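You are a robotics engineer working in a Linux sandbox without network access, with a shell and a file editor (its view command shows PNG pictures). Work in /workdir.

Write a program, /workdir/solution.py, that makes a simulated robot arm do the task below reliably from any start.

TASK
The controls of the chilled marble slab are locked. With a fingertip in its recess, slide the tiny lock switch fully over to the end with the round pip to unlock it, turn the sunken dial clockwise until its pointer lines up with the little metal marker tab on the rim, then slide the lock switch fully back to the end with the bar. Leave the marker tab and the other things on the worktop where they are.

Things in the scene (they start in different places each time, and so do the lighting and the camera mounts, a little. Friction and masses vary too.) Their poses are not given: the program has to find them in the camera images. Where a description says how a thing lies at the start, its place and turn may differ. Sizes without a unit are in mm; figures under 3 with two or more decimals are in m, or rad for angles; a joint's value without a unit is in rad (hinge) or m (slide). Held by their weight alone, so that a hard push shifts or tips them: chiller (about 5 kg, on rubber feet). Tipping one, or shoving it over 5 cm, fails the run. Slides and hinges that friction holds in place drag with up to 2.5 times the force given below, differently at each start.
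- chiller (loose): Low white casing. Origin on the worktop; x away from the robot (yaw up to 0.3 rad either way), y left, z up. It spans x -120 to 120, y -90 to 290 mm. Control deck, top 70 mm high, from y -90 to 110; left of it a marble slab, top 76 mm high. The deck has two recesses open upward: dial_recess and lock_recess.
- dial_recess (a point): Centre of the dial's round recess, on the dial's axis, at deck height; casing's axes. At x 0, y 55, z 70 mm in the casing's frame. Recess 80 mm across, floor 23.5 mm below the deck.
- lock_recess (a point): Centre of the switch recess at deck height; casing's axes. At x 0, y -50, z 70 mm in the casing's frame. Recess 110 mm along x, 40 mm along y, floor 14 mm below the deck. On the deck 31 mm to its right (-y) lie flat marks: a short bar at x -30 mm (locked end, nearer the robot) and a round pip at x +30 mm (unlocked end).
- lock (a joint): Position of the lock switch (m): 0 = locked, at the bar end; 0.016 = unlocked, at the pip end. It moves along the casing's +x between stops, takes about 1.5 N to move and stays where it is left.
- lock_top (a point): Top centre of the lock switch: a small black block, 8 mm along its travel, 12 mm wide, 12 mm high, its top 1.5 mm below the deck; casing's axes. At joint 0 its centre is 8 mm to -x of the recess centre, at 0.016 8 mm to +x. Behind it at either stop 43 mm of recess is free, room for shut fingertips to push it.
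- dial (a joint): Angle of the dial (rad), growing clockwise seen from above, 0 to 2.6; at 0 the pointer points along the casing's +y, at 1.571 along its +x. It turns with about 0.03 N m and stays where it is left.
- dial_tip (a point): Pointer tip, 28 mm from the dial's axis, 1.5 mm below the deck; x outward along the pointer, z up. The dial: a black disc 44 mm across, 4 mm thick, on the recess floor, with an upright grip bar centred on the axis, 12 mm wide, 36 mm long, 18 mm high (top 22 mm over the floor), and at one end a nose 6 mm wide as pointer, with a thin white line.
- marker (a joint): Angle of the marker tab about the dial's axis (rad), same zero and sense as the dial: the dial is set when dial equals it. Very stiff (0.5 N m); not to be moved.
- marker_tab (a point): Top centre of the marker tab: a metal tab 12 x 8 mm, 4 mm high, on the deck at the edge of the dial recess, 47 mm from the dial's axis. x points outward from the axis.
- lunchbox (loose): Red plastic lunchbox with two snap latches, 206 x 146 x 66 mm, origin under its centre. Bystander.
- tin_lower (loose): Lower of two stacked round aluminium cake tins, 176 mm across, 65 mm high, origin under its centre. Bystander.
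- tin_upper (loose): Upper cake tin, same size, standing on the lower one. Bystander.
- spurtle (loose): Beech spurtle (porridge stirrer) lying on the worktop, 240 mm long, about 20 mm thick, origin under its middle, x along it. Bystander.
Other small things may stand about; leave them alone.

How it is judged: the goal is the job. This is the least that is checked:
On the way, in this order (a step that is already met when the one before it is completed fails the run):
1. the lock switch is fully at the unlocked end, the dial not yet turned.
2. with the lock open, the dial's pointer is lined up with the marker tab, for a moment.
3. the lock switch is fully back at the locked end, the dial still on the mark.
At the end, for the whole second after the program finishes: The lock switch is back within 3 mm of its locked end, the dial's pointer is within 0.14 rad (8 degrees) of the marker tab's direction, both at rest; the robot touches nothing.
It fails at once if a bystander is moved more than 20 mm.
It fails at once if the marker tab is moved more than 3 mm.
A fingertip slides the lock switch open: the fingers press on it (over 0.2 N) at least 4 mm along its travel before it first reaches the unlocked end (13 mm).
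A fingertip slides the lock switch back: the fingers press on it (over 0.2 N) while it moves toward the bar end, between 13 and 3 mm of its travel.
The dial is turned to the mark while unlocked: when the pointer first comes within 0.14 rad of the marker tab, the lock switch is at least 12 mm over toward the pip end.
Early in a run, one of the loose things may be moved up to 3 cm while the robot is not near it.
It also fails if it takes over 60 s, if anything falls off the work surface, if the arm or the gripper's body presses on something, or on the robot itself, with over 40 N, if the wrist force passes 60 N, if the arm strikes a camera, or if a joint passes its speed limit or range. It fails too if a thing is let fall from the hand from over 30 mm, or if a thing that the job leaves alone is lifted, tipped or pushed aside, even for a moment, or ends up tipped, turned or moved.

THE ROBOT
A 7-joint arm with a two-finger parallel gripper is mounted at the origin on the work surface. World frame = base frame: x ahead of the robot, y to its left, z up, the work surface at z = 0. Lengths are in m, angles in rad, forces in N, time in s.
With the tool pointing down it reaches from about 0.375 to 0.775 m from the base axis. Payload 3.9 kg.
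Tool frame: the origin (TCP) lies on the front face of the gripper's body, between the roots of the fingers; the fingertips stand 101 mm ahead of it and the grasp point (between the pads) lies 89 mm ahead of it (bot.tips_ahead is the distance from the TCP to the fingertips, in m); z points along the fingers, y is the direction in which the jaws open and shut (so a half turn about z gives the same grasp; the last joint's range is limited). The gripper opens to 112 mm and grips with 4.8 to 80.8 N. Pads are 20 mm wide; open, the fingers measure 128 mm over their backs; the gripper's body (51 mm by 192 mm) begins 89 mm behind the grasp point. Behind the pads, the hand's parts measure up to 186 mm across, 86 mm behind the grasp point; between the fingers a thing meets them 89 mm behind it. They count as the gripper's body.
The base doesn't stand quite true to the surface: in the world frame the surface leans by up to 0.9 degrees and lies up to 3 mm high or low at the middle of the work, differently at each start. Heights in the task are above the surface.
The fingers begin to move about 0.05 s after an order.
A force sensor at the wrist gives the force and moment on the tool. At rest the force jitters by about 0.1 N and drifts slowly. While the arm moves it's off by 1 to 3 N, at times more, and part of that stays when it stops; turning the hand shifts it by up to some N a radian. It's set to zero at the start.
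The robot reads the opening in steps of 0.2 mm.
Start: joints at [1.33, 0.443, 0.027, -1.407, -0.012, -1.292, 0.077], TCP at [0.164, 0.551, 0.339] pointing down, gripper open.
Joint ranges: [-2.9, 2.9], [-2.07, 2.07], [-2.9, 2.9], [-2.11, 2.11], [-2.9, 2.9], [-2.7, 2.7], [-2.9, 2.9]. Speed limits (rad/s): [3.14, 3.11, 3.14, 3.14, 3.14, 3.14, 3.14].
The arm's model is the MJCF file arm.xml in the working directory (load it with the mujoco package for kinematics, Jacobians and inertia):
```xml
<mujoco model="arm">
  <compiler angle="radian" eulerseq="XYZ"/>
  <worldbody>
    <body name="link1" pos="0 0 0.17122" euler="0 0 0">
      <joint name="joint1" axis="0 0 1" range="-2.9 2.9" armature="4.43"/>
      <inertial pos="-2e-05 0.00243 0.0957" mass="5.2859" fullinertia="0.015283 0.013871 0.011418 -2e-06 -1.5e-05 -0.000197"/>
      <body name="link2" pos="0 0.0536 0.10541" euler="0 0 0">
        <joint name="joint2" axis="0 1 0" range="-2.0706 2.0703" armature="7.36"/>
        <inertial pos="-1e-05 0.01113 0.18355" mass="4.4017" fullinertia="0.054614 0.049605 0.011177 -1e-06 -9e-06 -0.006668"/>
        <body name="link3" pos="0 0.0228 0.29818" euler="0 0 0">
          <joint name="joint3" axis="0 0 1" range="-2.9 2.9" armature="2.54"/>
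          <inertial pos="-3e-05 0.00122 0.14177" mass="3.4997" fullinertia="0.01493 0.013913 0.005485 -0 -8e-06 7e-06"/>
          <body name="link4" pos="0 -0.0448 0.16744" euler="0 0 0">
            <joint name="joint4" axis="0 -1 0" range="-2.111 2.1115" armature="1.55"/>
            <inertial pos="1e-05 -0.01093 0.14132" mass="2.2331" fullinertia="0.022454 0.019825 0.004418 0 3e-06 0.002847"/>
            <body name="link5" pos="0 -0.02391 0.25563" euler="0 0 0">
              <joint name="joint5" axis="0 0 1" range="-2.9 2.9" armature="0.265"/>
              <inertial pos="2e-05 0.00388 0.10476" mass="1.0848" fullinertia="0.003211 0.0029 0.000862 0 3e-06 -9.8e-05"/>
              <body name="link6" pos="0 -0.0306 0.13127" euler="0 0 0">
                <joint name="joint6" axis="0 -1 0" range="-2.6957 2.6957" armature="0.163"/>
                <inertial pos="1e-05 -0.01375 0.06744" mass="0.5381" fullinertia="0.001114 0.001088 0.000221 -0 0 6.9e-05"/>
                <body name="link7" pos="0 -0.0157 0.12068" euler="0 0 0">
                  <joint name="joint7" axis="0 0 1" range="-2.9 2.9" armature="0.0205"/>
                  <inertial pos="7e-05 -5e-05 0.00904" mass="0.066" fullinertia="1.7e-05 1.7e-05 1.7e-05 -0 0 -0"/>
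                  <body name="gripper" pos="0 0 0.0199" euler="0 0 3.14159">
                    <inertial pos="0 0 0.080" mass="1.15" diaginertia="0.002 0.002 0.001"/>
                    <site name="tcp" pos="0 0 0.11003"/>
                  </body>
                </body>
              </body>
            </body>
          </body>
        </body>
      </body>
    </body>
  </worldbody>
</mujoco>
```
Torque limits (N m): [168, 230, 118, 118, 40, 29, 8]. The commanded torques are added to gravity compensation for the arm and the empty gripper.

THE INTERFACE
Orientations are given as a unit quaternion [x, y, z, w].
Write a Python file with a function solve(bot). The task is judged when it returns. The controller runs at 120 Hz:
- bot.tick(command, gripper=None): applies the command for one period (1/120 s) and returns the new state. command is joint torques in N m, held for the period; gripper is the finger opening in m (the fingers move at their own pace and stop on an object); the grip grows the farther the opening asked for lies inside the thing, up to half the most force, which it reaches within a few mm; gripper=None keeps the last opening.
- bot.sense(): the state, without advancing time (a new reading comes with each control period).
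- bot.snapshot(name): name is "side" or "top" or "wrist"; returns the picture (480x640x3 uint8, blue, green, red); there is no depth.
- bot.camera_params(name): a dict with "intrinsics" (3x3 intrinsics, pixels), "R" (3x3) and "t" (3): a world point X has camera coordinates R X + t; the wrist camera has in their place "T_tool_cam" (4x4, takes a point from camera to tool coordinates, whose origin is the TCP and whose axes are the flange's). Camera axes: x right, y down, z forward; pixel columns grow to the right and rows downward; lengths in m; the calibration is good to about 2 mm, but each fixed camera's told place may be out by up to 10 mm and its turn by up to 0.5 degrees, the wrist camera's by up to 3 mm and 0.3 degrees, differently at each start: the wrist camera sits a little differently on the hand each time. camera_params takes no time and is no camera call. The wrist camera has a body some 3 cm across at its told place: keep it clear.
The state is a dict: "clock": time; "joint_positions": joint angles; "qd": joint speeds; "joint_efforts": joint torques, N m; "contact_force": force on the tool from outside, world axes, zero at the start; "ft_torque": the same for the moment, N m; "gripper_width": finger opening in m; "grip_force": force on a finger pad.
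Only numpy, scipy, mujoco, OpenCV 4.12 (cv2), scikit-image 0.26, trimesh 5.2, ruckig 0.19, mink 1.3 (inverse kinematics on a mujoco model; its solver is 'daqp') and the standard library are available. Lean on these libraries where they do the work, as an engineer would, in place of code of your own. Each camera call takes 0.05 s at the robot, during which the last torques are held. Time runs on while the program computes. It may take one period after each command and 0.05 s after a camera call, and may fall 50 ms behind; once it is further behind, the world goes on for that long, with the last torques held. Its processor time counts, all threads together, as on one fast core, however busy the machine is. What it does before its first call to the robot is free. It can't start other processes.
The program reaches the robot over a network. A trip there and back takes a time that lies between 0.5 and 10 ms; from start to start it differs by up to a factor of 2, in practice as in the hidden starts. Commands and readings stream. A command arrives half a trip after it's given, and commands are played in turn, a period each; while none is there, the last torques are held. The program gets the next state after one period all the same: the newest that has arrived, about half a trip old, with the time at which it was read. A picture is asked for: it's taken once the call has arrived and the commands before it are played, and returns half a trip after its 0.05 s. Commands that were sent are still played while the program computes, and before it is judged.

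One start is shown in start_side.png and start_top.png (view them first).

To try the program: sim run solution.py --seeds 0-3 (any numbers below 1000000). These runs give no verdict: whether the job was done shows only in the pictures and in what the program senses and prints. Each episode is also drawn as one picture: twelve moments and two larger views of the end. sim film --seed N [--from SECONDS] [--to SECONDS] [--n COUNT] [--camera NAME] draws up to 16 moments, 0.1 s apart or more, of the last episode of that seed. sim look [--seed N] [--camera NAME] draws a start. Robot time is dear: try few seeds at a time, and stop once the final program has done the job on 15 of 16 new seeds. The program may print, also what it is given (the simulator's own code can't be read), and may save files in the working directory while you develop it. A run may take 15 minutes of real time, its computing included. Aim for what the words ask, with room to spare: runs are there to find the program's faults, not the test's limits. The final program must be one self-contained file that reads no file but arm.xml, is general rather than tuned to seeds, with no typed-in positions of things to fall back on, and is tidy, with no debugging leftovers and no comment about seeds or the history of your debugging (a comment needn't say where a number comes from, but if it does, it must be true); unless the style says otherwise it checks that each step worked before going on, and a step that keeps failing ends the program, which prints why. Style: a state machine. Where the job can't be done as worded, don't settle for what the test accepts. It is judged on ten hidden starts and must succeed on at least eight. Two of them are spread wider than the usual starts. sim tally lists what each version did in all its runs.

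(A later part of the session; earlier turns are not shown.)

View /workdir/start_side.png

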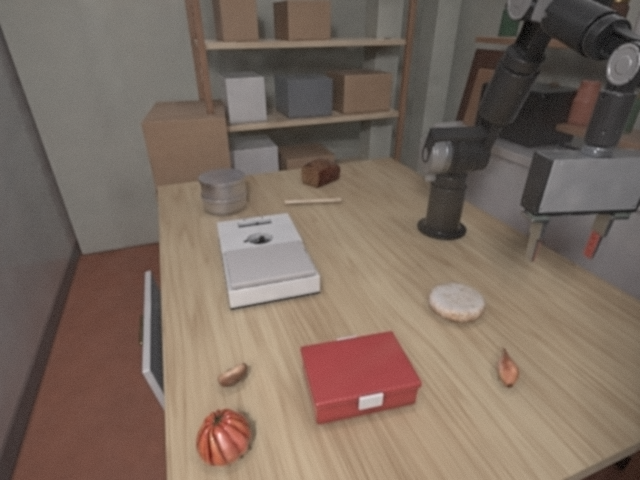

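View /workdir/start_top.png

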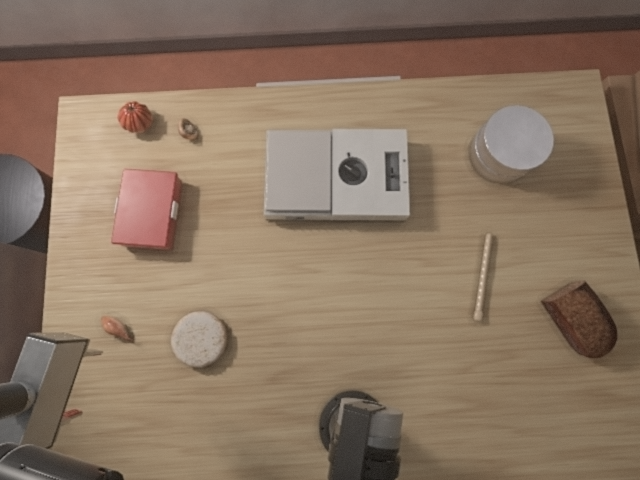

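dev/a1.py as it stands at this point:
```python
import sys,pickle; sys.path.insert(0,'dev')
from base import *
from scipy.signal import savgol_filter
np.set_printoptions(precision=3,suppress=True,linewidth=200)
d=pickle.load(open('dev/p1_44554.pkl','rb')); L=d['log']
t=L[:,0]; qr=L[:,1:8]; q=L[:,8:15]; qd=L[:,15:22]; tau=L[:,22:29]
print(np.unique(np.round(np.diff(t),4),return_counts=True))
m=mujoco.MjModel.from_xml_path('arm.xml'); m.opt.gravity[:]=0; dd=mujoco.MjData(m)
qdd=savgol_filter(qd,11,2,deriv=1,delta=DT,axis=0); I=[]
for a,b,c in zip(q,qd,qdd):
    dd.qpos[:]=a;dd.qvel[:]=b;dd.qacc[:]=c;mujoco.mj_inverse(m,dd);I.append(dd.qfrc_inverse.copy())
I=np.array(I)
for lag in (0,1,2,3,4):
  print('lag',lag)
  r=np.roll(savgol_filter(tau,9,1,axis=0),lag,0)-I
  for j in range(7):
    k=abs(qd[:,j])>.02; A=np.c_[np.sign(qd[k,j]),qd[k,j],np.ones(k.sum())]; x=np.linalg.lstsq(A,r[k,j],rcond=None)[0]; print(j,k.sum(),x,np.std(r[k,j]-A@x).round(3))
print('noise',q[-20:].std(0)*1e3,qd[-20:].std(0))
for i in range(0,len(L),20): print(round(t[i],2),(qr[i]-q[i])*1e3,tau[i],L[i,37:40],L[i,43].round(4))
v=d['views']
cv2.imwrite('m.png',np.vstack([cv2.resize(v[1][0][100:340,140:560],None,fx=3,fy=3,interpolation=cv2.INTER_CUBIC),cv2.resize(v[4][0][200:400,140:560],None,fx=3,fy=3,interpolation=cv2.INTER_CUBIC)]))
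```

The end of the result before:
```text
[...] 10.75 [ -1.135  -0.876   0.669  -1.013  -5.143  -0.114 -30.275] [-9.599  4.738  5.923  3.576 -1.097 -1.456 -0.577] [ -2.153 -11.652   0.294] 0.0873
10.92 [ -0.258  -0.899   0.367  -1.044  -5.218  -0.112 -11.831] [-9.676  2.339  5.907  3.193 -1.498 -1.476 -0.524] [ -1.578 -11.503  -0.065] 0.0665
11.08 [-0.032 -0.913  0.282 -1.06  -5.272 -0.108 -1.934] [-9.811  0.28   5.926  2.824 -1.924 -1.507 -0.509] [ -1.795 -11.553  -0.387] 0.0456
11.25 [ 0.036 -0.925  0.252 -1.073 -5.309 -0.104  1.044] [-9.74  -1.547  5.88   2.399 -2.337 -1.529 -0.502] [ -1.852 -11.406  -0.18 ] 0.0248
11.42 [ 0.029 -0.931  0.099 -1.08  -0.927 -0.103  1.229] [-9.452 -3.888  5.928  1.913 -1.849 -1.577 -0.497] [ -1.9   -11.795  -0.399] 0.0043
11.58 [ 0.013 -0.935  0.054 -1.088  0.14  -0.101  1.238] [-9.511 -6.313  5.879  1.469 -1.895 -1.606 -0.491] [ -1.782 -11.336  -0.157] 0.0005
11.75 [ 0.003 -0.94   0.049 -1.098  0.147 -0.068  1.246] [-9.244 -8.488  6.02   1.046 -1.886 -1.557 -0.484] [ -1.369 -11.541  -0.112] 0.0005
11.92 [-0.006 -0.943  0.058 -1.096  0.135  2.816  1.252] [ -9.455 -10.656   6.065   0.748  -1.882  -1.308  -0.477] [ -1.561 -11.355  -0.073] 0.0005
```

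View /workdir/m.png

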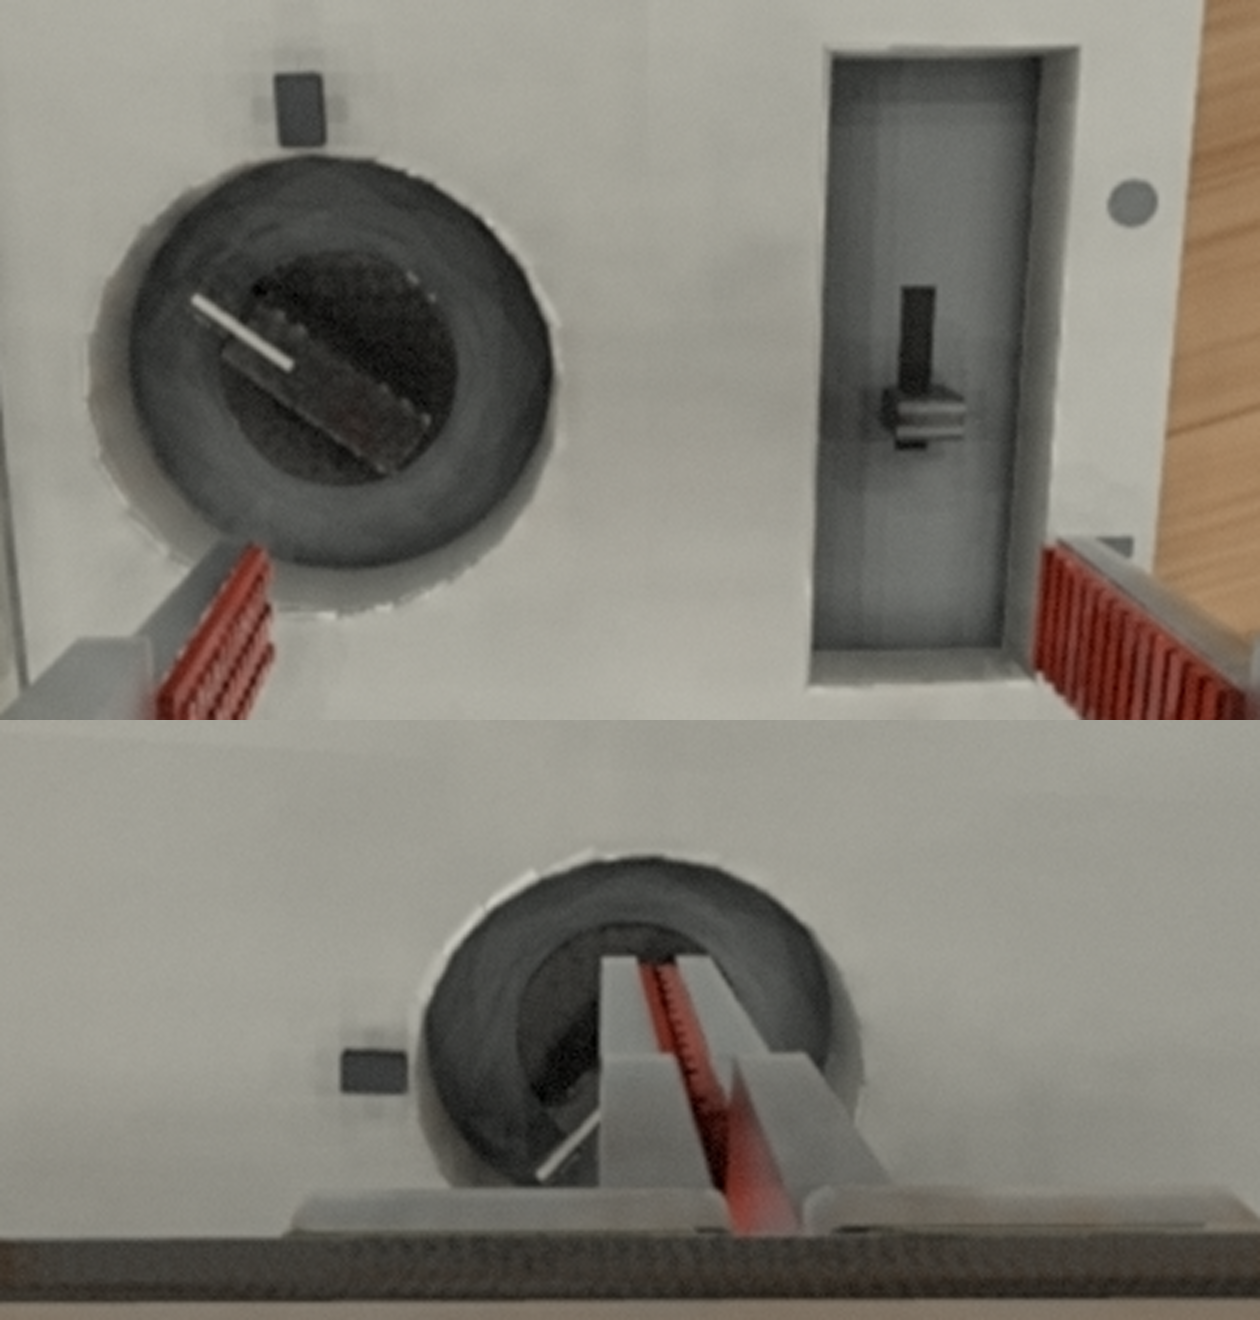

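```bash
cd /workdir; cat > solution.py <<'E'
"""Unlock the chiller's controls, turn the dial to the marker tab, and lock them again.

The top camera finds the chiller, the wrist camera measures its controls, and the wrist
force sensor guards the contacts. `Job` is the state machine; it checks each step in a
new picture before it goes on.

The deck frame has the casing's axes and its origin at deck height. Units: m, rad, N, s.
"""
from dataclasses import dataclass
from enum import Enum, auto

import cv2
import mink
import mujoco
import numpy as np
from ruckig import InputParameter, Ruckig, Trajectory
from scipy.ndimage import gaussian_filter1d, map_coordinates
from scipy.optimize import least_squares
from scipy.spatial.transform import Rotation

cv2.setNumThreads(1)
DT = 1 / 120
UP = np.array([0.0, 0.0, 1.0])

# The chiller, in the deck frame.
DECK_HEIGHT = 0.070
DECK_HALF_LENGTH = 0.120
DECK_RIGHT_EDGE = -0.090
DIAL_Y, DIAL_RADIUS, DIAL_DEPTH = 0.055, 0.040, 0.0235
LOCK_Y, LOCK_HALF_LENGTH, LOCK_HALF_WIDTH, LOCK_DEPTH = -0.050, 0.055, 0.020, 0.014
SWITCH_TRAVEL, SWITCH_HALF_LENGTH = 0.016, 0.004
CONTROL_TOP = -0.0015
MARKER_RADIUS, MARKER_HEIGHT = 0.047, 0.004
DIAL_RANGE = 2.6

# The robot and the way it works; heights are those of the fingertips over the deck.
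FINGER_HALF_WIDTH = 0.010
NEAREST_REACH = 0.395
TRANSIT_HEIGHT, VIEW_HEIGHT, HOVER_HEIGHT = 0.125, 0.055, 0.015
SURVEY_TURN = 1.4
PUSH_DEPTH, GRIP_DEPTH = 0.0095, 0.014
TOUCH_FORCE, STOP_FORCE, JAM_FORCE = 4.0, 8.0, 22.0
BAR_WIDTH, OPEN_WIDTH, GRIP_WIDTH = 0.012, 0.028, 0.0105
SWITCH_TOLERANCE, DIAL_TOLERANCE = 0.002, 0.05
MAX_TRIES = 3
TIME_LIMIT = 57.0


class StepFailed(Exception):
    """A step did not have the effect it should have had."""


def rot_z(angle):
    c, s = np.cos(angle), np.sin(angle)
    return np.array([[c, -s, 0.0], [s, c, 0.0], [0.0, 0.0, 1.0]])


@dataclass
class Frame:
    """A pose in the world."""
    rotation: np.ndarray
    origin: np.ndarray

    @property
    def yaw(self):
        return np.arctan2(self.rotation[1, 0], self.rotation[0, 0])

    def to_world(self, points):
        return np.asarray(points) @ self.rotation.T + self.origin

    def to_local(self, points):
        return (np.asarray(points) - self.origin) @ self.rotation


# ---------------------------------------------------------------------------- motion

class Arm:
    """Torque control of the downward hand. A goal is (fingertip x, y, z, hand yaw)."""

    KP, KD, KI = 500.0, 34.0, 2000.0
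    DRY_FRICTION = np.array([9.7, 16.0, 5.9, 5.8, 1.9, 1.33, 0.5])
    VISCOUS_FRICTION = np.array([9.6, 12.0, 5.0, 5.0, 1.0, 0.85, 0.37])
    FRICTION_SHARE = 0.9
    FRICTION_SPEED = 0.004
    FRICTION_ERROR_RATE = 8.0

    def __init__(self, bot):
        self.bot = bot
        self.model = mujoco.MjModel.from_xml_path("arm.xml")
        self.data = mujoco.MjData(self.model)
        self.inertia = np.zeros((7, 7))
        self.reference = mink.Configuration(self.model)
        self.hand_task = mink.FrameTask("tcp", "site", 1.0, 0.5, gain=0.4)
        self.elbow_task = mink.PostureTask(self.model, np.eye(7)[2] * 2e-3, gain=0.02)
        self.elbow_task.set_target(np.zeros(7))
        self.limits = [
            mink.ConfigurationLimit(self.model, min_distance_from_limits=0.02),
            mink.VelocityLimit(self.model, {f"joint{i}": 2.3 for i in range(1, 8)}),
        ]
        self.reference_speed = np.zeros(7)
        self.integral = np.zeros(7)
        self.opening = None
        self.force = np.zeros(3)
        self.force_zero = np.zeros(3)
        self._read(bot.sense())
        self.reference.update(self.data.qpos)
        self.goal = np.r_[self.tip, self.tool.yaw]

    def _read(self, state):
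        self.state = state
        self.data.qpos[:] = state["joint_positions"]
        mujoco.mj_forward(self.model, self.data)
        mujoco.mj_fullM(self.model, self.data, self.inertia)
        site = self.data.site("tcp")
        self.tool = Frame(site.xmat.reshape(3, 3).copy(), site.xpos.copy())
        self.tip = self.tool.to_world(self.bot.tips_ahead * UP)
        self.force += 0.4 * (state["contact_force"] - self.force)

    @property
    def load(self):
        """Force on the hand since the last tare."""
        return self.force - self.force_zero

    def tare(self):
        self.hold(0.2)
        self.force_zero = self.force.copy()

    def step(self, resting=False):
        """One control period. A resting arm lets its joint friction hold it still."""
        down = mink.SO3.from_matrix(rot_z(self.goal[3]) @ np.diag([1.0, -1.0, -1.0]))
        self.hand_task.set_target(mink.SE3.from_rotation_and_translation(
            down, self.goal[:3] + self.bot.tips_ahead * UP))
        wanted = mink.solve_ik(self.reference, [self.hand_task, self.elbow_task], DT, "daqp",
                               damping=1e-7, limits=self.limits)
        speed = self.reference_speed
        acceleration = np.clip((wanted - speed) / DT, -10.0, 10.0)

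        # The readings lag the commands, so they are compared with an earlier reference.
        error = self.reference.q - DT * speed - self.data.qpos
        speed_error = speed - DT * acceleration - self.state["qd"]
        torque = self.inertia @ (acceleration + self.KP * error + self.KD * speed_error)
        if resting:
            self.integral[:] = 0.0
        else:
            bound = 0.5 * self.DRY_FRICTION
            self.integral = np.clip(self.integral + self.KI * DT * self.inertia @ error,
                                    -bound, bound)
            sense = np.tanh((speed + self.FRICTION_ERROR_RATE * error) / self.FRICTION_SPEED)
            torque += (self.integral + self.VISCOUS_FRICTION * speed
                       + self.FRICTION_SHARE * self.DRY_FRICTION * sense)

        self.reference_speed = speed + DT * acceleration
        self.reference.integrate_inplace(self.reference_speed, DT)
        self._read(self.bot.tick(torque, self.opening))

    def hold(self, seconds, resting=False):
        for _ in range(round(seconds / DT)):
            self.step(resting)

    def plan(self, position, yaw, speed, turn_speed=1.6):
        """The goals, one per period, of a smooth move from the present goal."""
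        acceleration = min(1.0, 8 * speed)
        move = InputParameter(4)
        move.current_position = list(self.goal)
        move.target_position = [*position, yaw]
        move.max_velocity = [speed] * 3 + [turn_speed]
        move.max_acceleration = [acceleration] * 3 + [3 * turn_speed]
        move.max_jerk = [8 * acceleration] * 3 + [20 * turn_speed]
        path = Trajectory(4)
        Ruckig(4).calculate(move, path)
        for time in np.arange(DT, path.duration + DT, DT):
            yield np.array(path.at_time(min(time, path.duration))[0])

    def move(self, position, yaw, speed=0.4, until=None):
        """Move the fingertips. Returns True if `until()` ended the move early."""
        for goal in self.plan(position, yaw, speed):
            self.goal = goal
            self.step()
            if until is not None and until():
                return True
        return False

    def set_opening(self, width):
        """Open or shut the empty fingers."""
        self.opening = width
        for _ in range(round(1.5 / DT)):
            if abs(self.state["gripper_width"] - width) < 0.0015:
                return
            self.step()
        raise StepFailed(f"the fingers did not reach an opening of {width * 1e3:.0f} mm")

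    def give_way(self, dead_band):
        """This period's sideways shift that yields to load beyond the dead band."""
        load = self.load[:2]
        size = np.linalg.norm(load)
        if size <= dead_band:
            return np.zeros(4)
        return np.r_[0.0012 * DT * (size - dead_band) * load / size, 0.0, 0.0]


# ---------------------------------------------------------------------------- vision

class Picture:
    """The blue channel of a picture, in which the deck stands out best, and its camera."""

    def __init__(self, image, intrinsics, camera):
        self.blue = image[:, :, 0].astype(np.float32)
        self.intrinsics = np.asarray(intrinsics)
        self.camera = camera

    def project(self, points):
        rays = self.camera.to_local(points) @ self.intrinsics.T
        return rays[..., :2] / rays[..., 2:]

    def crop_below(self, point):
        """Drop the rows from a world point downward."""
        self.blue = self.blue[:int(self.project(point)[1])]

    def sample(self, points):
        """Brightness at world points; NaN where they are out of view."""
        pixels = self.project(points)
        return map_coordinates(self.blue, [pixels[..., 1], pixels[..., 0]], order=1, cval=np.nan)


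def grid(xs, ys, z):
    """Points [i, j] = (xs[i], ys[j], z)."""
    x, y = np.meshgrid(xs, ys, indexing="ij")
    return np.stack([x, y, np.full_like(x, z)], axis=-1)


def find_deck(picture, low, high):
    """Rough deck frame: the best match of the two dark recesses in an area of the worktop."""
    cell, half = 0.003, 40
    area = grid(np.arange(low[0], high[0], cell), np.arange(low[1], high[1], cell), DECK_HEIGHT)
    plan = picture.sample(area)
    plan = np.nan_to_num(plan, nan=np.nanmean(plan))
    span = cell * np.arange(-half, half + 1)
    patch = grid(span, span, 0.0)
    best_score, best = -1.0, None
    for yaw in np.linspace(-0.6, 0.6, 25):
        x, y, _ = np.moveaxis(patch @ rot_z(yaw), -1, 0)
        template = np.ones(x.shape, np.float32)
        template[np.hypot(x, y - DIAL_Y) < DIAL_RADIUS] = 0.2
        template[(abs(x) < LOCK_HALF_LENGTH) & (abs(y - LOCK_Y) < LOCK_HALF_WIDTH)] = 0.35
        template[(abs(x) > DECK_HALF_LENGTH) | (y < DECK_RIGHT_EDGE)] = 0.55
        scores = cv2.matchTemplate(plan, template, cv2.TM_CCOEFF_NORMED)
        _, score, _, (column, row) = cv2.minMaxLoc(scores)
        if score > best_score:
            best_score, best = score, Frame(rot_z(yaw), area[row + half, column + half])
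    if best_score < 0.55:
        raise StepFailed(f"no control deck in sight (best match {best_score:.2f})")
    return best


def deck_outlines(eye):
    """Points on the dark-to-light outlines seen from `eye`, and normals toward the light."""
    angles = np.linspace(0, 2 * np.pi, 60, endpoint=False)
    radial = np.c_[np.cos(angles), np.sin(angles), np.zeros_like(angles)]
    outline = [([0, DIAL_Y, 0] + DIAL_RADIUS * n, n, DIAL_DEPTH) for n in radial]
    for side in (-1, 1):
        outline += [([x, LOCK_Y + side * LOCK_HALF_WIDTH, 0], [0, side, 0], LOCK_DEPTH)
                    for x in np.linspace(-0.045, 0.045, 16)]
        outline += [([side * LOCK_HALF_LENGTH, LOCK_Y + y, 0], [side, 0, 0], LOCK_DEPTH)
                    for y in np.linspace(-0.012, 0.012, 10)]
    points, normals, depths = (np.array(part, float) for part in zip(*outline))
    # Where a recess's pale wall faces the camera, the outline is its foot, not its rim.
    wall_seen = np.sum((points - eye) * normals, axis=1) > 0
    points[:, 2] -= depths * wall_seen
    return points, normals


def fit_deck(picture, deck):
    """Refine a deck frame by fitting the recesses' outlines to edges in a wrist picture."""
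    def frame(pose):
        return Frame(Rotation.from_euler("xyz", pose[3:]).as_matrix(), pose[:3])

    def misfit(pose, points, edges, across):
        pixels = picture.project(frame(pose).to_world(points))
        return np.r_[np.sum((pixels - edges) * across, axis=1), pose[3:5] / 0.01]

    pose = np.r_[deck.origin, 0.0, 0.0, deck.yaw]
    for search in (0.008, 0.003, 0.002):
        points, normals = deck_outlines(deck.to_local(picture.camera.origin))
        offsets = np.arange(-search, search, 0.0001)
        lines = deck.to_world(points[:, None] + offsets[:, None] * normals[:, None])
        slopes = gaussian_filter1d(np.sqrt(picture.sample(lines)), 4, axis=1, order=1)
        seen = np.isfinite(slopes).all(axis=1)
        if seen.mean() < 0.5:
            raise StepFailed("the controls are out of the wrist camera's view")
        pixels = picture.project(lines[seen])
        edges = pixels[np.arange(len(pixels)), slopes[seen].argmax(axis=1)]
        across = pixels[:, -1] - pixels[:, 0]
        across /= np.linalg.norm(across, axis=1, keepdims=True)
        fit = least_squares(misfit, pose, args=(points[seen], edges, across),
                            loss="soft_l1", f_scale=0.5, x_scale="jac", max_nfev=12)
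        pose, deck = fit.x, frame(fit.x)
    if np.mean(abs(fit.fun) < 1.0) < 0.7 or abs(pose[2] - DECK_HEIGHT) > 0.018:
        raise StepFailed("the recesses' outlines do not fit the wrist picture")
    return deck


def peak(positions, scores, least, name):
    """Centre of the highest peak of a score, which must reach `least`."""
    scores = np.nan_to_num(scores)
    top = scores.argmax()
    if scores[top] < least:
        raise StepFailed(f"the {name} cannot be made out")
    weights = np.maximum(scores - 0.5 * scores[top], 0.0)
    run = np.cumsum(weights == 0)
    return np.average(positions, weights=weights * (run == run[top]))


def sweep_dial(picture, deck, radii, offsets, height):
    """Dial angles, and the brightness [angle, radius, offset] of a patch swept over them."""
    angles = np.arange(-0.3, DIAL_RANGE + 0.3, 0.005)
    turns = Rotation.from_rotvec(np.outer(np.pi / 2 - angles, UP)).as_matrix()
    points = np.einsum("aij,roj->aroi", turns, grid(radii, offsets, height)) + [0, DIAL_Y, 0]
    return angles, picture.sample(deck.to_world(points))


def read_dial(picture, deck):
    """Angle of the pointer: a thin radial line, brighter than both its sides."""
    angles, patch = sweep_dial(picture, deck, np.linspace(0.014, 0.026, 13),
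                               np.array([-0.002, 0.0, 0.002]), CONTROL_TOP)
    ridge = patch[..., 1] - np.maximum(patch[..., 0], patch[..., 2])
    return peak(angles, np.median(ridge, axis=1), 12.0, "pointer")


def read_marker(picture, deck):
    """Angle of the marker tab: a patch on the rim, darker or brighter than both its sides."""
    offsets = 1e-3 * np.array([-7, -6, -5, -3, -1.5, 0, 1.5, 3, 5, 6, 7])
    angles, patch = sweep_dial(picture, deck, MARKER_RADIUS + np.linspace(-0.004, 0.004, 5),
                               offsets, MARKER_HEIGHT / 2)
    left, tab, right = (part.mean(axis=(1, 2)) for part in np.split(patch, [3, 8], axis=2))
    contrast = abs(2 * tab - left - right) - abs(left - right)
    return peak(angles, contrast / (left + right), 0.06, "marker tab")


def read_switch(picture, deck):
    """Travel of the switch: where its shoulders, wider than its slot, hide the recess floor."""
    xs = np.arange(-0.022, 0.022, 0.00025)
    shoulders = np.array([-0.005, -0.0045, 0.0045, 0.005])
    top = picture.sample(deck.to_world(grid(xs, LOCK_Y + shoulders, CONTROL_TOP)))
    floor = np.median(top, axis=0)
    hidden = np.minimum(abs(top - floor) / floor, 0.3).mean(axis=1)
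    window = abs(xs) <= SWITCH_HALF_LENGTH
    scores = np.convolve(hidden, np.ones(window.sum()) / window.sum(), mode="same")
    return peak(xs, scores, 0.08, "lock switch") + SWITCH_TRAVEL / 2


# ---------------------------------------------------------------------------- the job

class State(Enum):
    FIND = auto()
    SURVEY = auto()
    UNLOCK = auto()
    TURN = auto()
    LOCK = auto()
    CONFIRM = auto()
    DONE = auto()
    FAILED = auto()


class Job:
    """The state machine. A state's method returns the next state or raises StepFailed."""

    def __init__(self, bot):
        self.bot = bot
        self.arm = Arm(bot)
        self.deck = None
        self.camera_error = np.zeros(3)  # seen place minus true place, in tool axes
        self.dial = self.marker = self.switch = None

    def run(self):
        steps = {State.FIND: self.find, State.SURVEY: self.survey, State.UNLOCK: self.unlock,
                 State.TURN: self.turn, State.LOCK: self.lock, State.CONFIRM: self.confirm}
        failures = dict.fromkeys(steps, 0)
        state = State.FIND
        while state in steps:
            try:
                state = steps[state]()
            except StepFailed as reason:
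                failures[state] += 1
                self.say(f"{state.name} failed: {reason}")
                self.withdraw()
                if failures[state] >= MAX_TRIES or self.arm.state["clock"] > TIME_LIMIT:
                    self.say(f"giving up on {state.name} after {failures[state]} tries: {reason}")
                    state = State.FAILED
        self.arm.hold(0.2, resting=True)

    def say(self, text):
        print(f"{self.arm.state['clock']:5.1f} s  {text}")

    # States

    def find(self):
        """Find the chiller anywhere in reach with the top camera."""
        self.arm.opening = 0.0
        params = self.bot.camera_params("top")
        rotation = np.asarray(params["R"]).T
        camera = Frame(rotation, -rotation @ params["t"])
        picture = Picture(self.bot.snapshot("top"), params["intrinsics"], camera)
        self.deck = find_deck(picture, (0.15, -0.65), (0.95, 0.65))
        return State.SURVEY

    def survey(self):
        """Measure the controls from close by."""
        self.go_to_view(0.0, SURVEY_TURN, TRANSIT_HEIGHT)
        centre = self.deck.origin[:2]
        self.deck = find_deck(self.wrist_picture(), centre - 0.19, centre + 0.19)

        # The camera's mounting error turns with the hand, so two headings reveal it.
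        places, hands = [], []
        for turn in (SURVEY_TURN, 0.0):
            self.go_to_view(0.0, turn)
            picture = self.wrist_picture()
            self.deck = fit_deck(picture, self.deck)
            places.append(self.deck.origin[:2])
            hands.append(self.arm.tool.rotation[:2, :2])
        error = np.linalg.solve(hands[0] - hands[1], places[0] - places[1])
        if np.linalg.norm(error) > 0.008:
            raise StepFailed("two views disagree on the chiller's place")
        self.dial = read_dial(picture, self.deck)
        self.marker = read_marker(picture, self.deck)
        self.camera_error[:2] = error
        self.adopt(self.deck)
        self.say(f"dial at {self.dial:.3f} rad, marker tab at {self.marker:.3f} rad")
        return State.UNLOCK

    def unlock(self):
        self.slide_switch(+1)
        self.check_switch(SWITCH_TRAVEL)
        return State.TURN

    def turn(self):
        """Turn the dial by its grip bar, then look whether the pointer is on the mark."""
        if self.dial is None:
            self.dial = read_dial(*self.look(DIAL_Y))
        start, self.dial = self.dial, None
        self.grip_dial(start)
        self.twist(start - self.marker)
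        self.arm.set_opening(OPEN_WIDTH)
        self.rise()
        view = self.look(DIAL_Y)
        self.dial, self.marker = read_dial(*view), read_marker(*view)
        self.say(f"dial at {self.dial:.3f} rad, marker tab at {self.marker:.3f} rad")
        if abs(self.dial - self.marker) > DIAL_TOLERANCE:
            raise StepFailed("the pointer is not on the mark")
        return State.LOCK

    def lock(self):
        self.slide_switch(-1)
        self.check_switch(0.0)
        return State.CONFIRM

    def confirm(self):
        """See that locking has left the dial on the mark."""
        miss = read_dial(*self.look(0.0)) - self.marker
        if abs(miss) > 1.5 * DIAL_TOLERANCE:
            raise StepFailed(f"locked with the pointer {miss:+.3f} rad off the mark")
        self.say(f"done: locked, pointer {miss:+.3f} rad from the mark")
        return State.DONE

    # Looking

    def go_to_view(self, y, turn=0.0, height=VIEW_HEIGHT):
        """Bring the wrist camera over the deck point (0, y), as nearly as the arm reaches."""
        yaw = self.deck.yaw + turn
        mount = np.asarray(self.bot.camera_params("wrist")["T_tool_cam"])
        tip = self.deck.to_world([0, y, height]) - rot_z(yaw) @ [mount[0, 3], -mount[1, 3], 0]
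        tip[:2] *= max(1.0, NEAREST_REACH / np.linalg.norm(tip[:2]))
        self.arm.move(tip, yaw)

    def wrist_picture(self):
        """A picture from the resting arm, without the rows in which the hand shows."""
        self.arm.hold(0.1)
        self.arm.hold(0.1, resting=True)
        tool = self.arm.tool
        params = self.bot.camera_params("wrist")
        mount = np.asarray(params["T_tool_cam"])
        camera = Frame(tool.rotation @ mount[:3, :3], tool.to_world(mount[:3, 3]))
        picture = Picture(self.bot.snapshot("wrist"), params["intrinsics"], camera)
        picture.crop_below(tool.to_world([FINGER_HALF_WIDTH + 0.004, 0, self.bot.tips_ahead]))
        return picture

    def look(self, y):
        """Look at the deck from over (0, y). Returns the picture and the deck as seen in it."""
        self.go_to_view(y)
        picture = self.wrist_picture()
        shift = self.arm.tool.rotation @ self.camera_error
        return picture, fit_deck(picture, Frame(self.deck.rotation, self.deck.origin + shift))

    def adopt(self, seen):
        """Take the deck just seen, less the camera's error, as the true one."""
        self.deck = Frame(seen.rotation, seen.origin - self.arm.tool.rotation @ self.camera_error)

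    def check_switch(self, wanted):
        travel = read_switch(*self.look(LOCK_Y))
        self.say(f"switch seen at {travel * 1e3:.1f} mm")
        if abs(travel - wanted) > SWITCH_TOLERANCE:
            raise StepFailed("the switch is not at its end")

    # Handling

    def move(self, point, speed=0.4, until=None, yaw=None):
        """Move the fingertips to a deck point; the hand keeps its yaw unless one is given."""
        yaw = self.arm.goal[3] if yaw is None else yaw
        return self.arm.move(self.deck.to_world(point), yaw, speed, until)

    def rise(self):
        x, y, z = self.deck.to_local(self.arm.goal[:3])
        self.move([x, y, max(z, HOVER_HEIGHT)], 0.15)

    def withdraw(self):
        """Let go and leave the recess after a failure."""
        if self.arm.opening == GRIP_WIDTH:
            self.arm.opening = OPEN_WIDTH
        self.arm.hold(0.4)
        if self.deck is not None:
            self.rise()

    def descend(self, x, y, depth):
        """Lower the fingertips into a recess."""
        self.arm.tare()
        if self.move([x, y, -depth], 0.04, lambda: self.arm.load[2] > STOP_FORCE):
            raise StepFailed("the fingers met something on their way into the recess")

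    def feel_floor(self, x):
        """Correct the deck's height by a light touch on the floor of the switch recess."""
        arm = self.arm
        self.descend(x, LOCK_Y, LOCK_DEPTH - 0.007)
        arm.tare()
        if not self.move([x, LOCK_Y, -LOCK_DEPTH - 0.008], 0.008,
                         lambda: arm.load[2] > TOUCH_FORCE):
            raise StepFailed("the floor of the switch recess is not where it was seen")
        correction = self.deck.to_local(arm.tip)[2] + LOCK_DEPTH
        self.deck.origin[2] += correction
        self.camera_error[2] += correction

    def slide_switch(self, sense):
        """Push the switch to its stop with shut fingertips, along +x (1) or -x (-1)."""
        arm = self.arm
        entry = -sense * (LOCK_HALF_LENGTH + SWITCH_TRAVEL / 2 + SWITCH_HALF_LENGTH) / 2
        stop = sense * (SWITCH_TRAVEL / 2 - SWITCH_HALF_LENGTH - FINGER_HALF_WIDTH)
        arm.opening = 0.0
        self.move([entry, LOCK_Y, HOVER_HEIGHT], yaw=self.deck.yaw)
        arm.set_opening(0.0)
        if sense > 0:
            self.feel_floor(entry)
            self.move([entry, LOCK_Y, -PUSH_DEPTH], 0.06)
        else:
            self.descend(entry, LOCK_Y, PUSH_DEPTH)
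        arm.tare()

        def blocked():
            return -sense * arm.load @ self.deck.rotation[:, 0] > STOP_FORCE

        stopped = (self.move([stop - sense * 0.003, LOCK_Y, -PUSH_DEPTH], 0.018, blocked)
                   or self.move([stop + sense * 0.008, LOCK_Y, -PUSH_DEPTH], 0.007, blocked))
        reached = self.deck.to_local(arm.tip)[0]
        self.move([reached - sense * 0.005, LOCK_Y, -PUSH_DEPTH], 0.06)
        self.rise()
        if not stopped:
            raise StepFailed("the switch's stop was not felt")

    def grip_dial(self, angle):
        """Close the fingers on the grip bar, letting the hand centre itself on it."""
        arm = self.arm
        arm.opening = OPEN_WIDTH
        self.move([0, DIAL_Y, HOVER_HEIGHT], yaw=self.deck.yaw + np.pi / 2 - angle)
        arm.set_opening(OPEN_WIDTH)
        self.descend(0, DIAL_Y, GRIP_DEPTH)
        arm.tare()
        closing = np.linspace(BAR_WIDTH + 0.006, GRIP_WIDTH, round(0.5 / DT))
        for width in [*closing, *[GRIP_WIDTH] * round(0.3 / DT)]:
            arm.opening = width
            arm.goal += arm.give_way(1.5)
            arm.step()
        if abs(arm.state["gripper_width"] - BAR_WIDTH) > 0.003 or arm.state["grip_force"] < 2.0:
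            raise StepFailed("the fingers did not close on the grip bar")

    def twist(self, angle):
        """Turn the hand about the fingertips, yielding sideways to the dial's bearing."""
        arm = self.arm
        start = arm.goal.copy()
        shift = np.zeros(4)
        for goal in arm.plan(start[:3], start[3] + angle, 0.05, turn_speed=0.8):
            # The force sensor's zero shifts as the hand turns.
            drift = 4.0 * abs(goal[3] - start[3])
            shift += arm.give_way(2.5 + drift)
            arm.goal = goal + shift
            arm.step()
            if np.linalg.norm(arm.load) > JAM_FORCE + drift:
                raise StepFailed("the dial binds")
        arm.hold(0.25)


def solve(bot):
    Job(bot).run()
E
cat > dev/t1.py <<'E'
import sys,pickle,time; sys.path.insert(0,'.')
from solution import *
np.set_printoptions(precision=3,suppress=True,linewidth=200)
class B:
    tips_ahead=.1008
    def __init__(s,k,lag):
        s.m=mujoco.MjModel.from_xml_path('arm.xml'); s.m.opt.gravity[:]=0; s.m.opt.timestep=DT/4; s.d=mujoco.MjData(s.m); s.d.qpos[:]=[1.33,.443,.027,-1.407,-.012,-1.292,.077]; s.Q=[np.zeros(7)]*lag
        s.F=Arm.DRY_FRICTION*k; s.m.dof_damping[:]=Arm.VISCOUS_FRICTION*k; s.m.dof_solimp[:,:2]=.999; s.m.dof_solref[:,0]=.005; s.log=[]
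    def sense(s): return dict(clock=s.d.time,joint_positions=s.d.qpos.copy(),qd=s.d.qvel+np.random.randn(7)*5e-4,contact_force=np.zeros(3))
    def tick(s,t,g):
        s.Q.append(t); s.d.qfrc_applied[:]=s.Q.pop(0)
        for _ in range(4):
            s.m.dof_frictionloss[:]=s.F*(1+.22*np.exp(-(s.d.qvel/.005)**2)); mujoco.mj_step(s.m,s.d)
        s.log.append(np.r_[a.tip,a.tool.yaw]-a.goal)
        return s.sense()
for k in (.75,.9,1,1.25):
  for lag in (1,2):
    b=B(k,lag); a=Arm(b); out=[]
    a.move([.55,-.05,.09],0); a.hold(.2); out.append(b.log[-1]*1e3)
    for p,h,v in [([.55,-.05,.06],0,.04),([.58,-.045,.06],0,.015),([.58,-.045,.06],1,.015)]:
        b.log=[]; a.move(p,h,v); a.hold(.2); out.append(abs(np.array(b.log)).max(0)*1e3)
    print(k,lag,*[o.round(1) for o in out],b.log[-1]*1e3)
d=pickle.load(open('dev/p1_44554.pkl','rb')); T=d['cam']['T_tool_cam']
for im,R,p in d['views']:
    tool=Frame(R,p); pic=Picture(im,d['cam']['intrinsics'],Frame(R@T[:3,:3],tool.to_world(T[:3,3]))); pic.blue=pic.blue[:365]
    t=time.time(); k=find_deck(pic,d['pose'][0]-.19,d['pose'][0]+.19); t1=time.time(); k=fit_deck(pic,k); t2=time.time()
    print(k.origin*1e3,k.yaw,k.rotation[:,2],t1-t,t2-t1)
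    try: print(read_dial(pic,k),read_marker(pic,k),read_switch(pic,k),time.time()-t2)
    except StepFailed as e: print(e)
E
python dev/t1.py
```

```text
0.75 1 [-0.4  0.3 -0.1  0.4] [0.4 0.3 1.1 1.2] [0.9 0.6 0.4 1.8] [ 0.3  0.6  0.2 39.3] [-0.07   0.022  0.17  -9.158]
0.75 2 [-0.4  0.3 -0.1 -0.9] [0.4 0.3 1.1 1.8] [0.9 0.4 0.4 3.2] [ 0.4  0.7  0.2 38.7] [-0.166  0.076  0.154 -9.568]
0.9 1 [-0.3  0.3 -0.1 -1.4] [0.3 0.5 1.3 1.5] [0.6 0.8 0.1 3.3] [ 0.5  1.   0.2 43.7] [-0.127 -0.577  0.049 -3.045]
0.9 2 [-0.4  0.3 -0.  -1.9] [0.4 0.3 1.2 1.5] [0.7 0.7 0.2 4.5] [ 0.5  1.2  0.2 42.7] [-0.304  0.11   0.008 -5.102]
1 1 [-0.2  0.5 -0.1  1.2] [0.5 0.6 1.6 2.9] [0.9 1.  0.4 2.3] [ 0.6  0.9  0.2 49.7] [-0.105 -0.706  0.137  0.904]
1 2 [-0.2  0.6  0.   0.7] [0.7 0.7 1.4 3.1] [1.1 1.  0.5 3. ] [ 0.6  1.1  0.1 51. ] [-0.268 -0.654  0.133 -0.455]
1.25 1 [ 0.2  0.2 -0.1  2.9] [1.3 0.4 2.4 2.6] [2.1 0.9 1.1 3.5] [ 0.6  1.1  0.2 73.1] [ 0.518  0.017 -0.172  4.501]
1.25 2 [-0.1 -0.1  0.   1.8] [1.1 0.8 2.3 1.4] [2.3 1.4 1.3 5.9] [ 0.6  1.9  0.3 74.2] [ 0.467 -0.624 -0.119  5.491]
Traceback (most recent call last):
  File "/workdir/dev/t1.py", line 26, in <module>
    t=time.time(); k=find_deck(pic,d['pose'][0]-.19,d['pose'][0]+.19); t1=time.time(); k=fit_deck(pic,k); t2=time.time()
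                                                                                         ~~~~~~~~^^^^^^^
  File "/workdir/solution.py", line 298, in fit_deck
    raise StepFailed("the recesses' outlines do not fit the wrist picture")
solution.StepFailed: the recesses' outlines do not fit the wrist picture
```

```bash
cd /workdir; cat > dev/t2.py <<'E'
import sys,pickle,time; sys.path.insert(0,'.')
src=open('solution.py').read().replace("    if np.mean(abs(fit.fun) < 1.0)","    globals()['DBG']=(edges,fit.fun,picture.project(deck.to_world(points)))\n    if 0 and np.mean(abs(fit.fun) < 1.0)").replace("> 0.018:","> 1:")
exec(src)
np.set_printoptions(precision=3,suppress=True,linewidth=200)
d=pickle.load(open('dev/p1_44554.pkl','rb')); T=d['cam']['T_tool_cam']; ims=[]
for im,R,p in d['views'][:4]:
    tool=Frame(R,p); pic=Picture(im,d['cam']['intrinsics'],Frame(R@T[:3,:3],tool.to_world(T[:3,3]))); pic.blue=pic.blue[:365]
    t=time.time(); k=find_deck(pic,d['pose'][0]-.19,d['pose'][0]+.19); print(k.origin,k.yaw); t1=time.time(); k=fit_deck(pic,k); t2=time.time()
    print(k.origin*1e3,k.yaw,k.rotation[:,2],t1-t,t2-t1,np.mean(abs(DBG[1])<1),np.median(abs(DBG[1])))
    try: print(read_dial(pic,k),read_marker(pic,k),read_switch(pic,k),time.time()-t2)
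    except StepFailed as e: print(e)
    o=cv2.resize(im,None,fx=2,fy=2)
    for e in DBG[0]: cv2.circle(o,tuple((e*2+1).astype(int)),2,(0,0,255),-1)
    for e in DBG[2]: cv2.circle(o,tuple((e*2+1).astype(int)),1,(0,255,0),-1)
    ims.append(o[:760,200:1150])
cv2.imwrite('m.png',np.vstack([np.hstack(ims[:2]),np.hstack(ims[2:])]))
E
python dev/t2.py
```

View /workdir/m.png

```text
[ 0.61  -0.125  0.07 ] -0.3
[ 610.398 -122.711   81.688] -0.2980251928763521 [0.02  0.073 0.997] 0.023011445999145508 0.015251398086547852 0.6140350877192983 0.7001360531643797
0.6796075367796717 1.5745531648472115 0.008108751766793735 0.010906457901000977
[ 0.61  -0.125  0.07 ] -0.3
[ 610.686 -122.415   81.34 ] -0.30562269957732385 [0.023 0.076 0.997] 0.02131175994873047 0.013109922409057617 0.37719298245614036 1.2331801289489457
0.6680495155059314 1.581263202058947 0.008032183243735664 0.010180234909057617
[ 0.61  -0.125  0.07 ] -0.3
[ 611.823 -125.779   71.656] -0.2903897636932973 [ 0.008 -0.009  1.   ] 0.021109342575073242 0.014449357986450195 0.9824561403508771 0.2969224549427633
0.6440600370507799 1.5393760045062308 0.008064593651698319 0.009850740432739258
[ 0.61  -0.122  0.07 ] -0.3
[ 612.002 -122.585   81.815] -0.29114048333491394 [0.028 0.054 0.998] 0.022664785385131836 0.017655611038208008 0.543859649122807 0.9303814797328223
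0.681737311370315 1.581134641321578 0.0034842602860586606 0.010695695877075195
```

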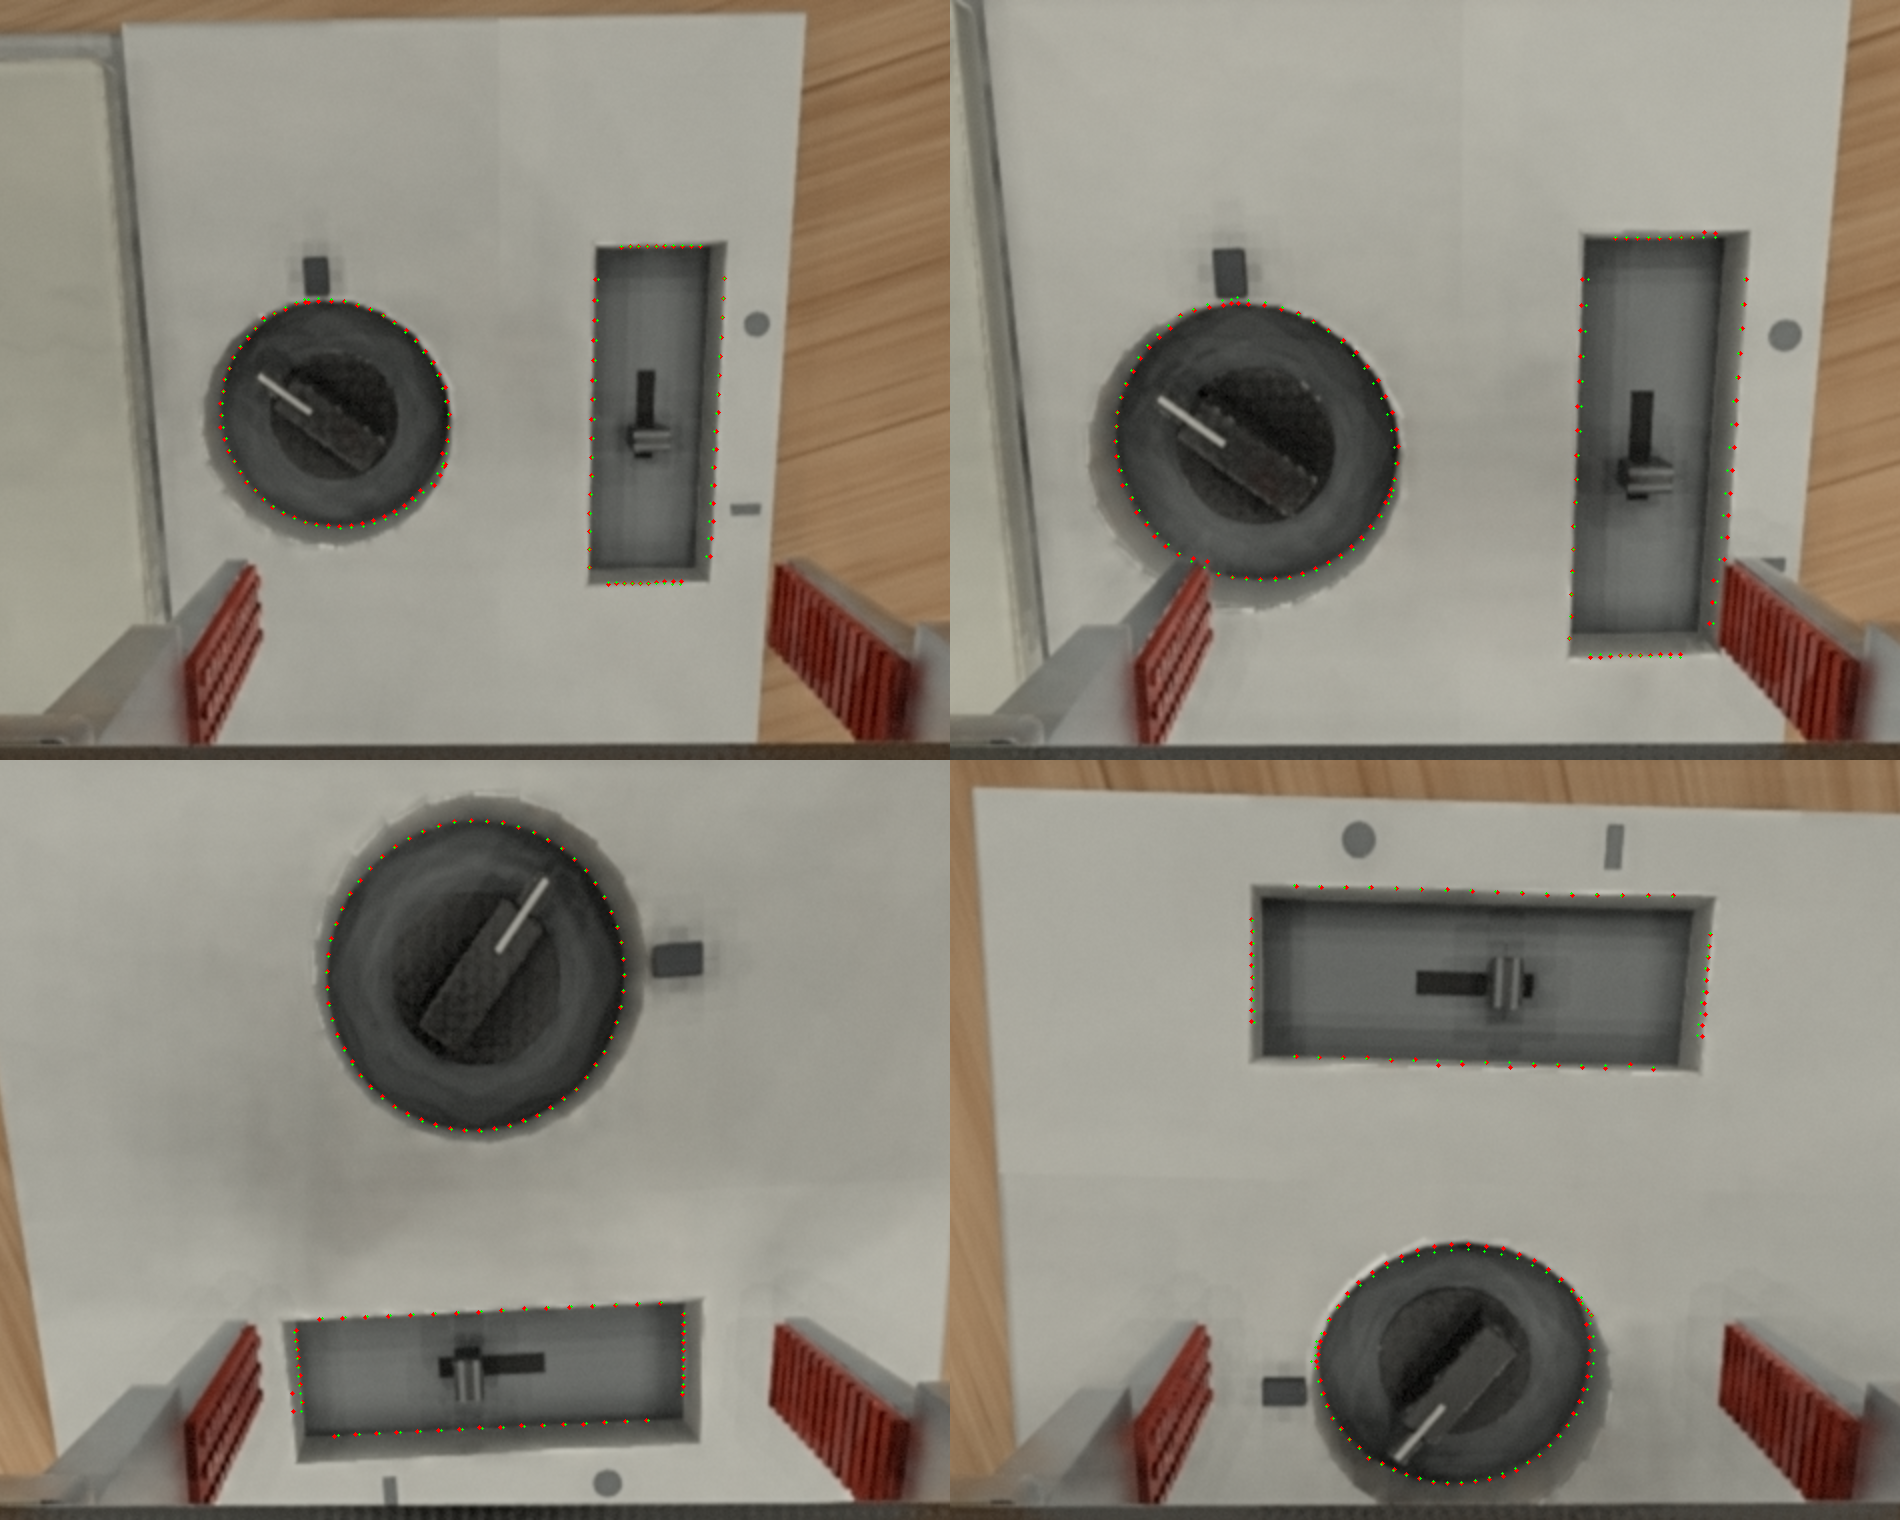

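```bash
cd /workdir; python - <<'E'
s=open('solution.py').read()
s=s.replace('''    """Points on the dark-to-light outlines seen from `eye`, and normals toward the light."""''','''    """The recesses' walls: rim points, the lowest points seen from `eye`, outward normals."""''')
s=s.replace('''    points, normals, depths = (np.array(part, float) for part in zip(*outline))
    # Where a recess's pale wall faces the camera, the outline is its foot, not its rim.
    wall_seen = np.sum((points - eye) * normals, axis=1) > 0
    points[:, 2] -= depths * wall_seen
    return points, normals
''','''    rims, normals, depths = (np.array(part, float) for part in zip(*outline))
    wall_seen = np.sum((rims - eye) * normals, axis=1) > 0
    return rims, rims - np.outer(depths * wall_seen, UP), normals
''')
s=s.replace('''        points, normals = deck_outlines(deck.to_local(picture.camera.origin))
        offsets = np.arange(-search, search, 0.0001)
        lines = deck.to_world(points[:, None] + offsets[:, None] * normals[:, None])
        slopes = gaussian_filter1d(np.sqrt(picture.sample(lines)), 4, axis=1, order=1)
''','''        rims, feet, normals = deck_outlines(deck.to_local(picture.camera.origin))
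        offsets = np.arange(-search, search, 0.0001)[:, None] * normals[:, None]
        lines = deck.to_world(feet[:, None] + offsets)
        # The picture brightens outward at a wall's foot and at its rim: seek both together.
        brightness = (np.sqrt(picture.sample(lines))
                      + np.sqrt(picture.sample(deck.to_world(rims[:, None] + offsets))))
        slopes = gaussian_filter1d(brightness, 4, axis=1, order=1)
''')
s=s.replace("args=(points[seen], edges","args=(feet[seen], edges")
s=s.replace('''    shoulders = np.array([-0.005, -0.0045, 0.0045, 0.005])''','''    shoulders = np.array([-0.0052, -0.0044, 0.0044, 0.0052])''')
s=s.replace('''    hidden = np.minimum(abs(top - floor) / floor, 0.3).mean(axis=1)
''','''    unlike = np.minimum(abs(top - floor) / floor, 0.3)
    hidden = np.minimum(unlike[:, :2].mean(axis=1), unlike[:, 2:].mean(axis=1))
''')
open('solution.py','w').write(s)
E
sed -i 's/to_world(points)))/to_world(feet)))/' dev/t2.py; python dev/t2.py
cat > dev/tail.py <<'E'


import pickle, time as _t
def solve(bot):
    LOG=[]; PICS=[]; EV=[]
    job=Job(bot); arm=job.arm
    st=arm.step
    def step(resting=False):
        st(resting); s=arm.state; d=job.deck
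        LOG.append(np.r_[s['clock'],d.to_local(arm.goal[:3]),arm.goal[3],d.to_local(arm.tip),arm.tool.yaw,arm.load@d.rotation,s['ft_torque'][2],s['gripper_width'],s['grip_force'],s['joint_positions']] if d is not None else np.zeros(22))
    arm.step=step
    snap=bot.snapshot; wp=job.wrist_picture
    oi=Picture.__init__
    def init(self,im,K,c):
        oi(self,im,K,c); PICS.append((im,K,c.rotation,c.origin,arm.state['clock']))
    Picture.__init__=init
    try: job.run()
    finally:
        print('cam err',(job.camera_error*1e3).round(2),'deck',job.deck.origin.round(4),round(job.deck.yaw,3),job.deck.rotation[:2,2].round(3))
        n='/workdir/dev/r_%d_%d.pkl'%(job.deck.origin[0]*1e3,job.deck.origin[1]*1e3); print(n)
        pickle.dump(dict(log=np.array(LOG),pics=PICS,deck=(job.deck.rotation,job.deck.origin)),open(n,'wb'))
E
cat solution.py dev/tail.py > dev/run.py
```

```text
[ 0.61  -0.125  0.07 ] -0.3
[ 609.749 -123.751   72.454] -0.28769619898878124 [-0.013  0.002  1.   ] 0.023653030395507812 0.026018142700195312 0.9473684210526315 0.26147769085915573
0.6607600672484361 1.548341286118338 0.0031161031187557356 0.011996030807495117
[ 0.61  -0.125  0.07 ] -0.3
[ 609.652 -124.054   72.197] -0.2897047174430248 [-0.009 -0.01   1.   ] 0.02170729637145996 0.01652240753173828 0.9385964912280702 0.27961069049457715
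0.6608892383140165 1.5446751905372333 0.0032268415655869655 0.011463165283203125
[ 0.61  -0.125  0.07 ] -0.3
[ 612.021 -125.596   72.436] -0.2898333938801518 [ 0.016 -0.003  1.   ] 0.02103590965270996 0.017850399017333984 0.9473684210526315 0.23230370337883016
0.6482947817779706 1.5451714865601813 0.0013474438511020658 0.011680126190185547
[ 0.61  -0.122  0.07 ] -0.3
[ 611.29  -122.43    72.734] -0.2902375834866916 [-0.011 -0.005  1.   ] 0.021006107330322266 0.015880346298217773 0.8787878787878788 0.3683375198038644
0.6488842764921683 1.5420457781966852 0.002727894716366761 0.010123968124389648
```

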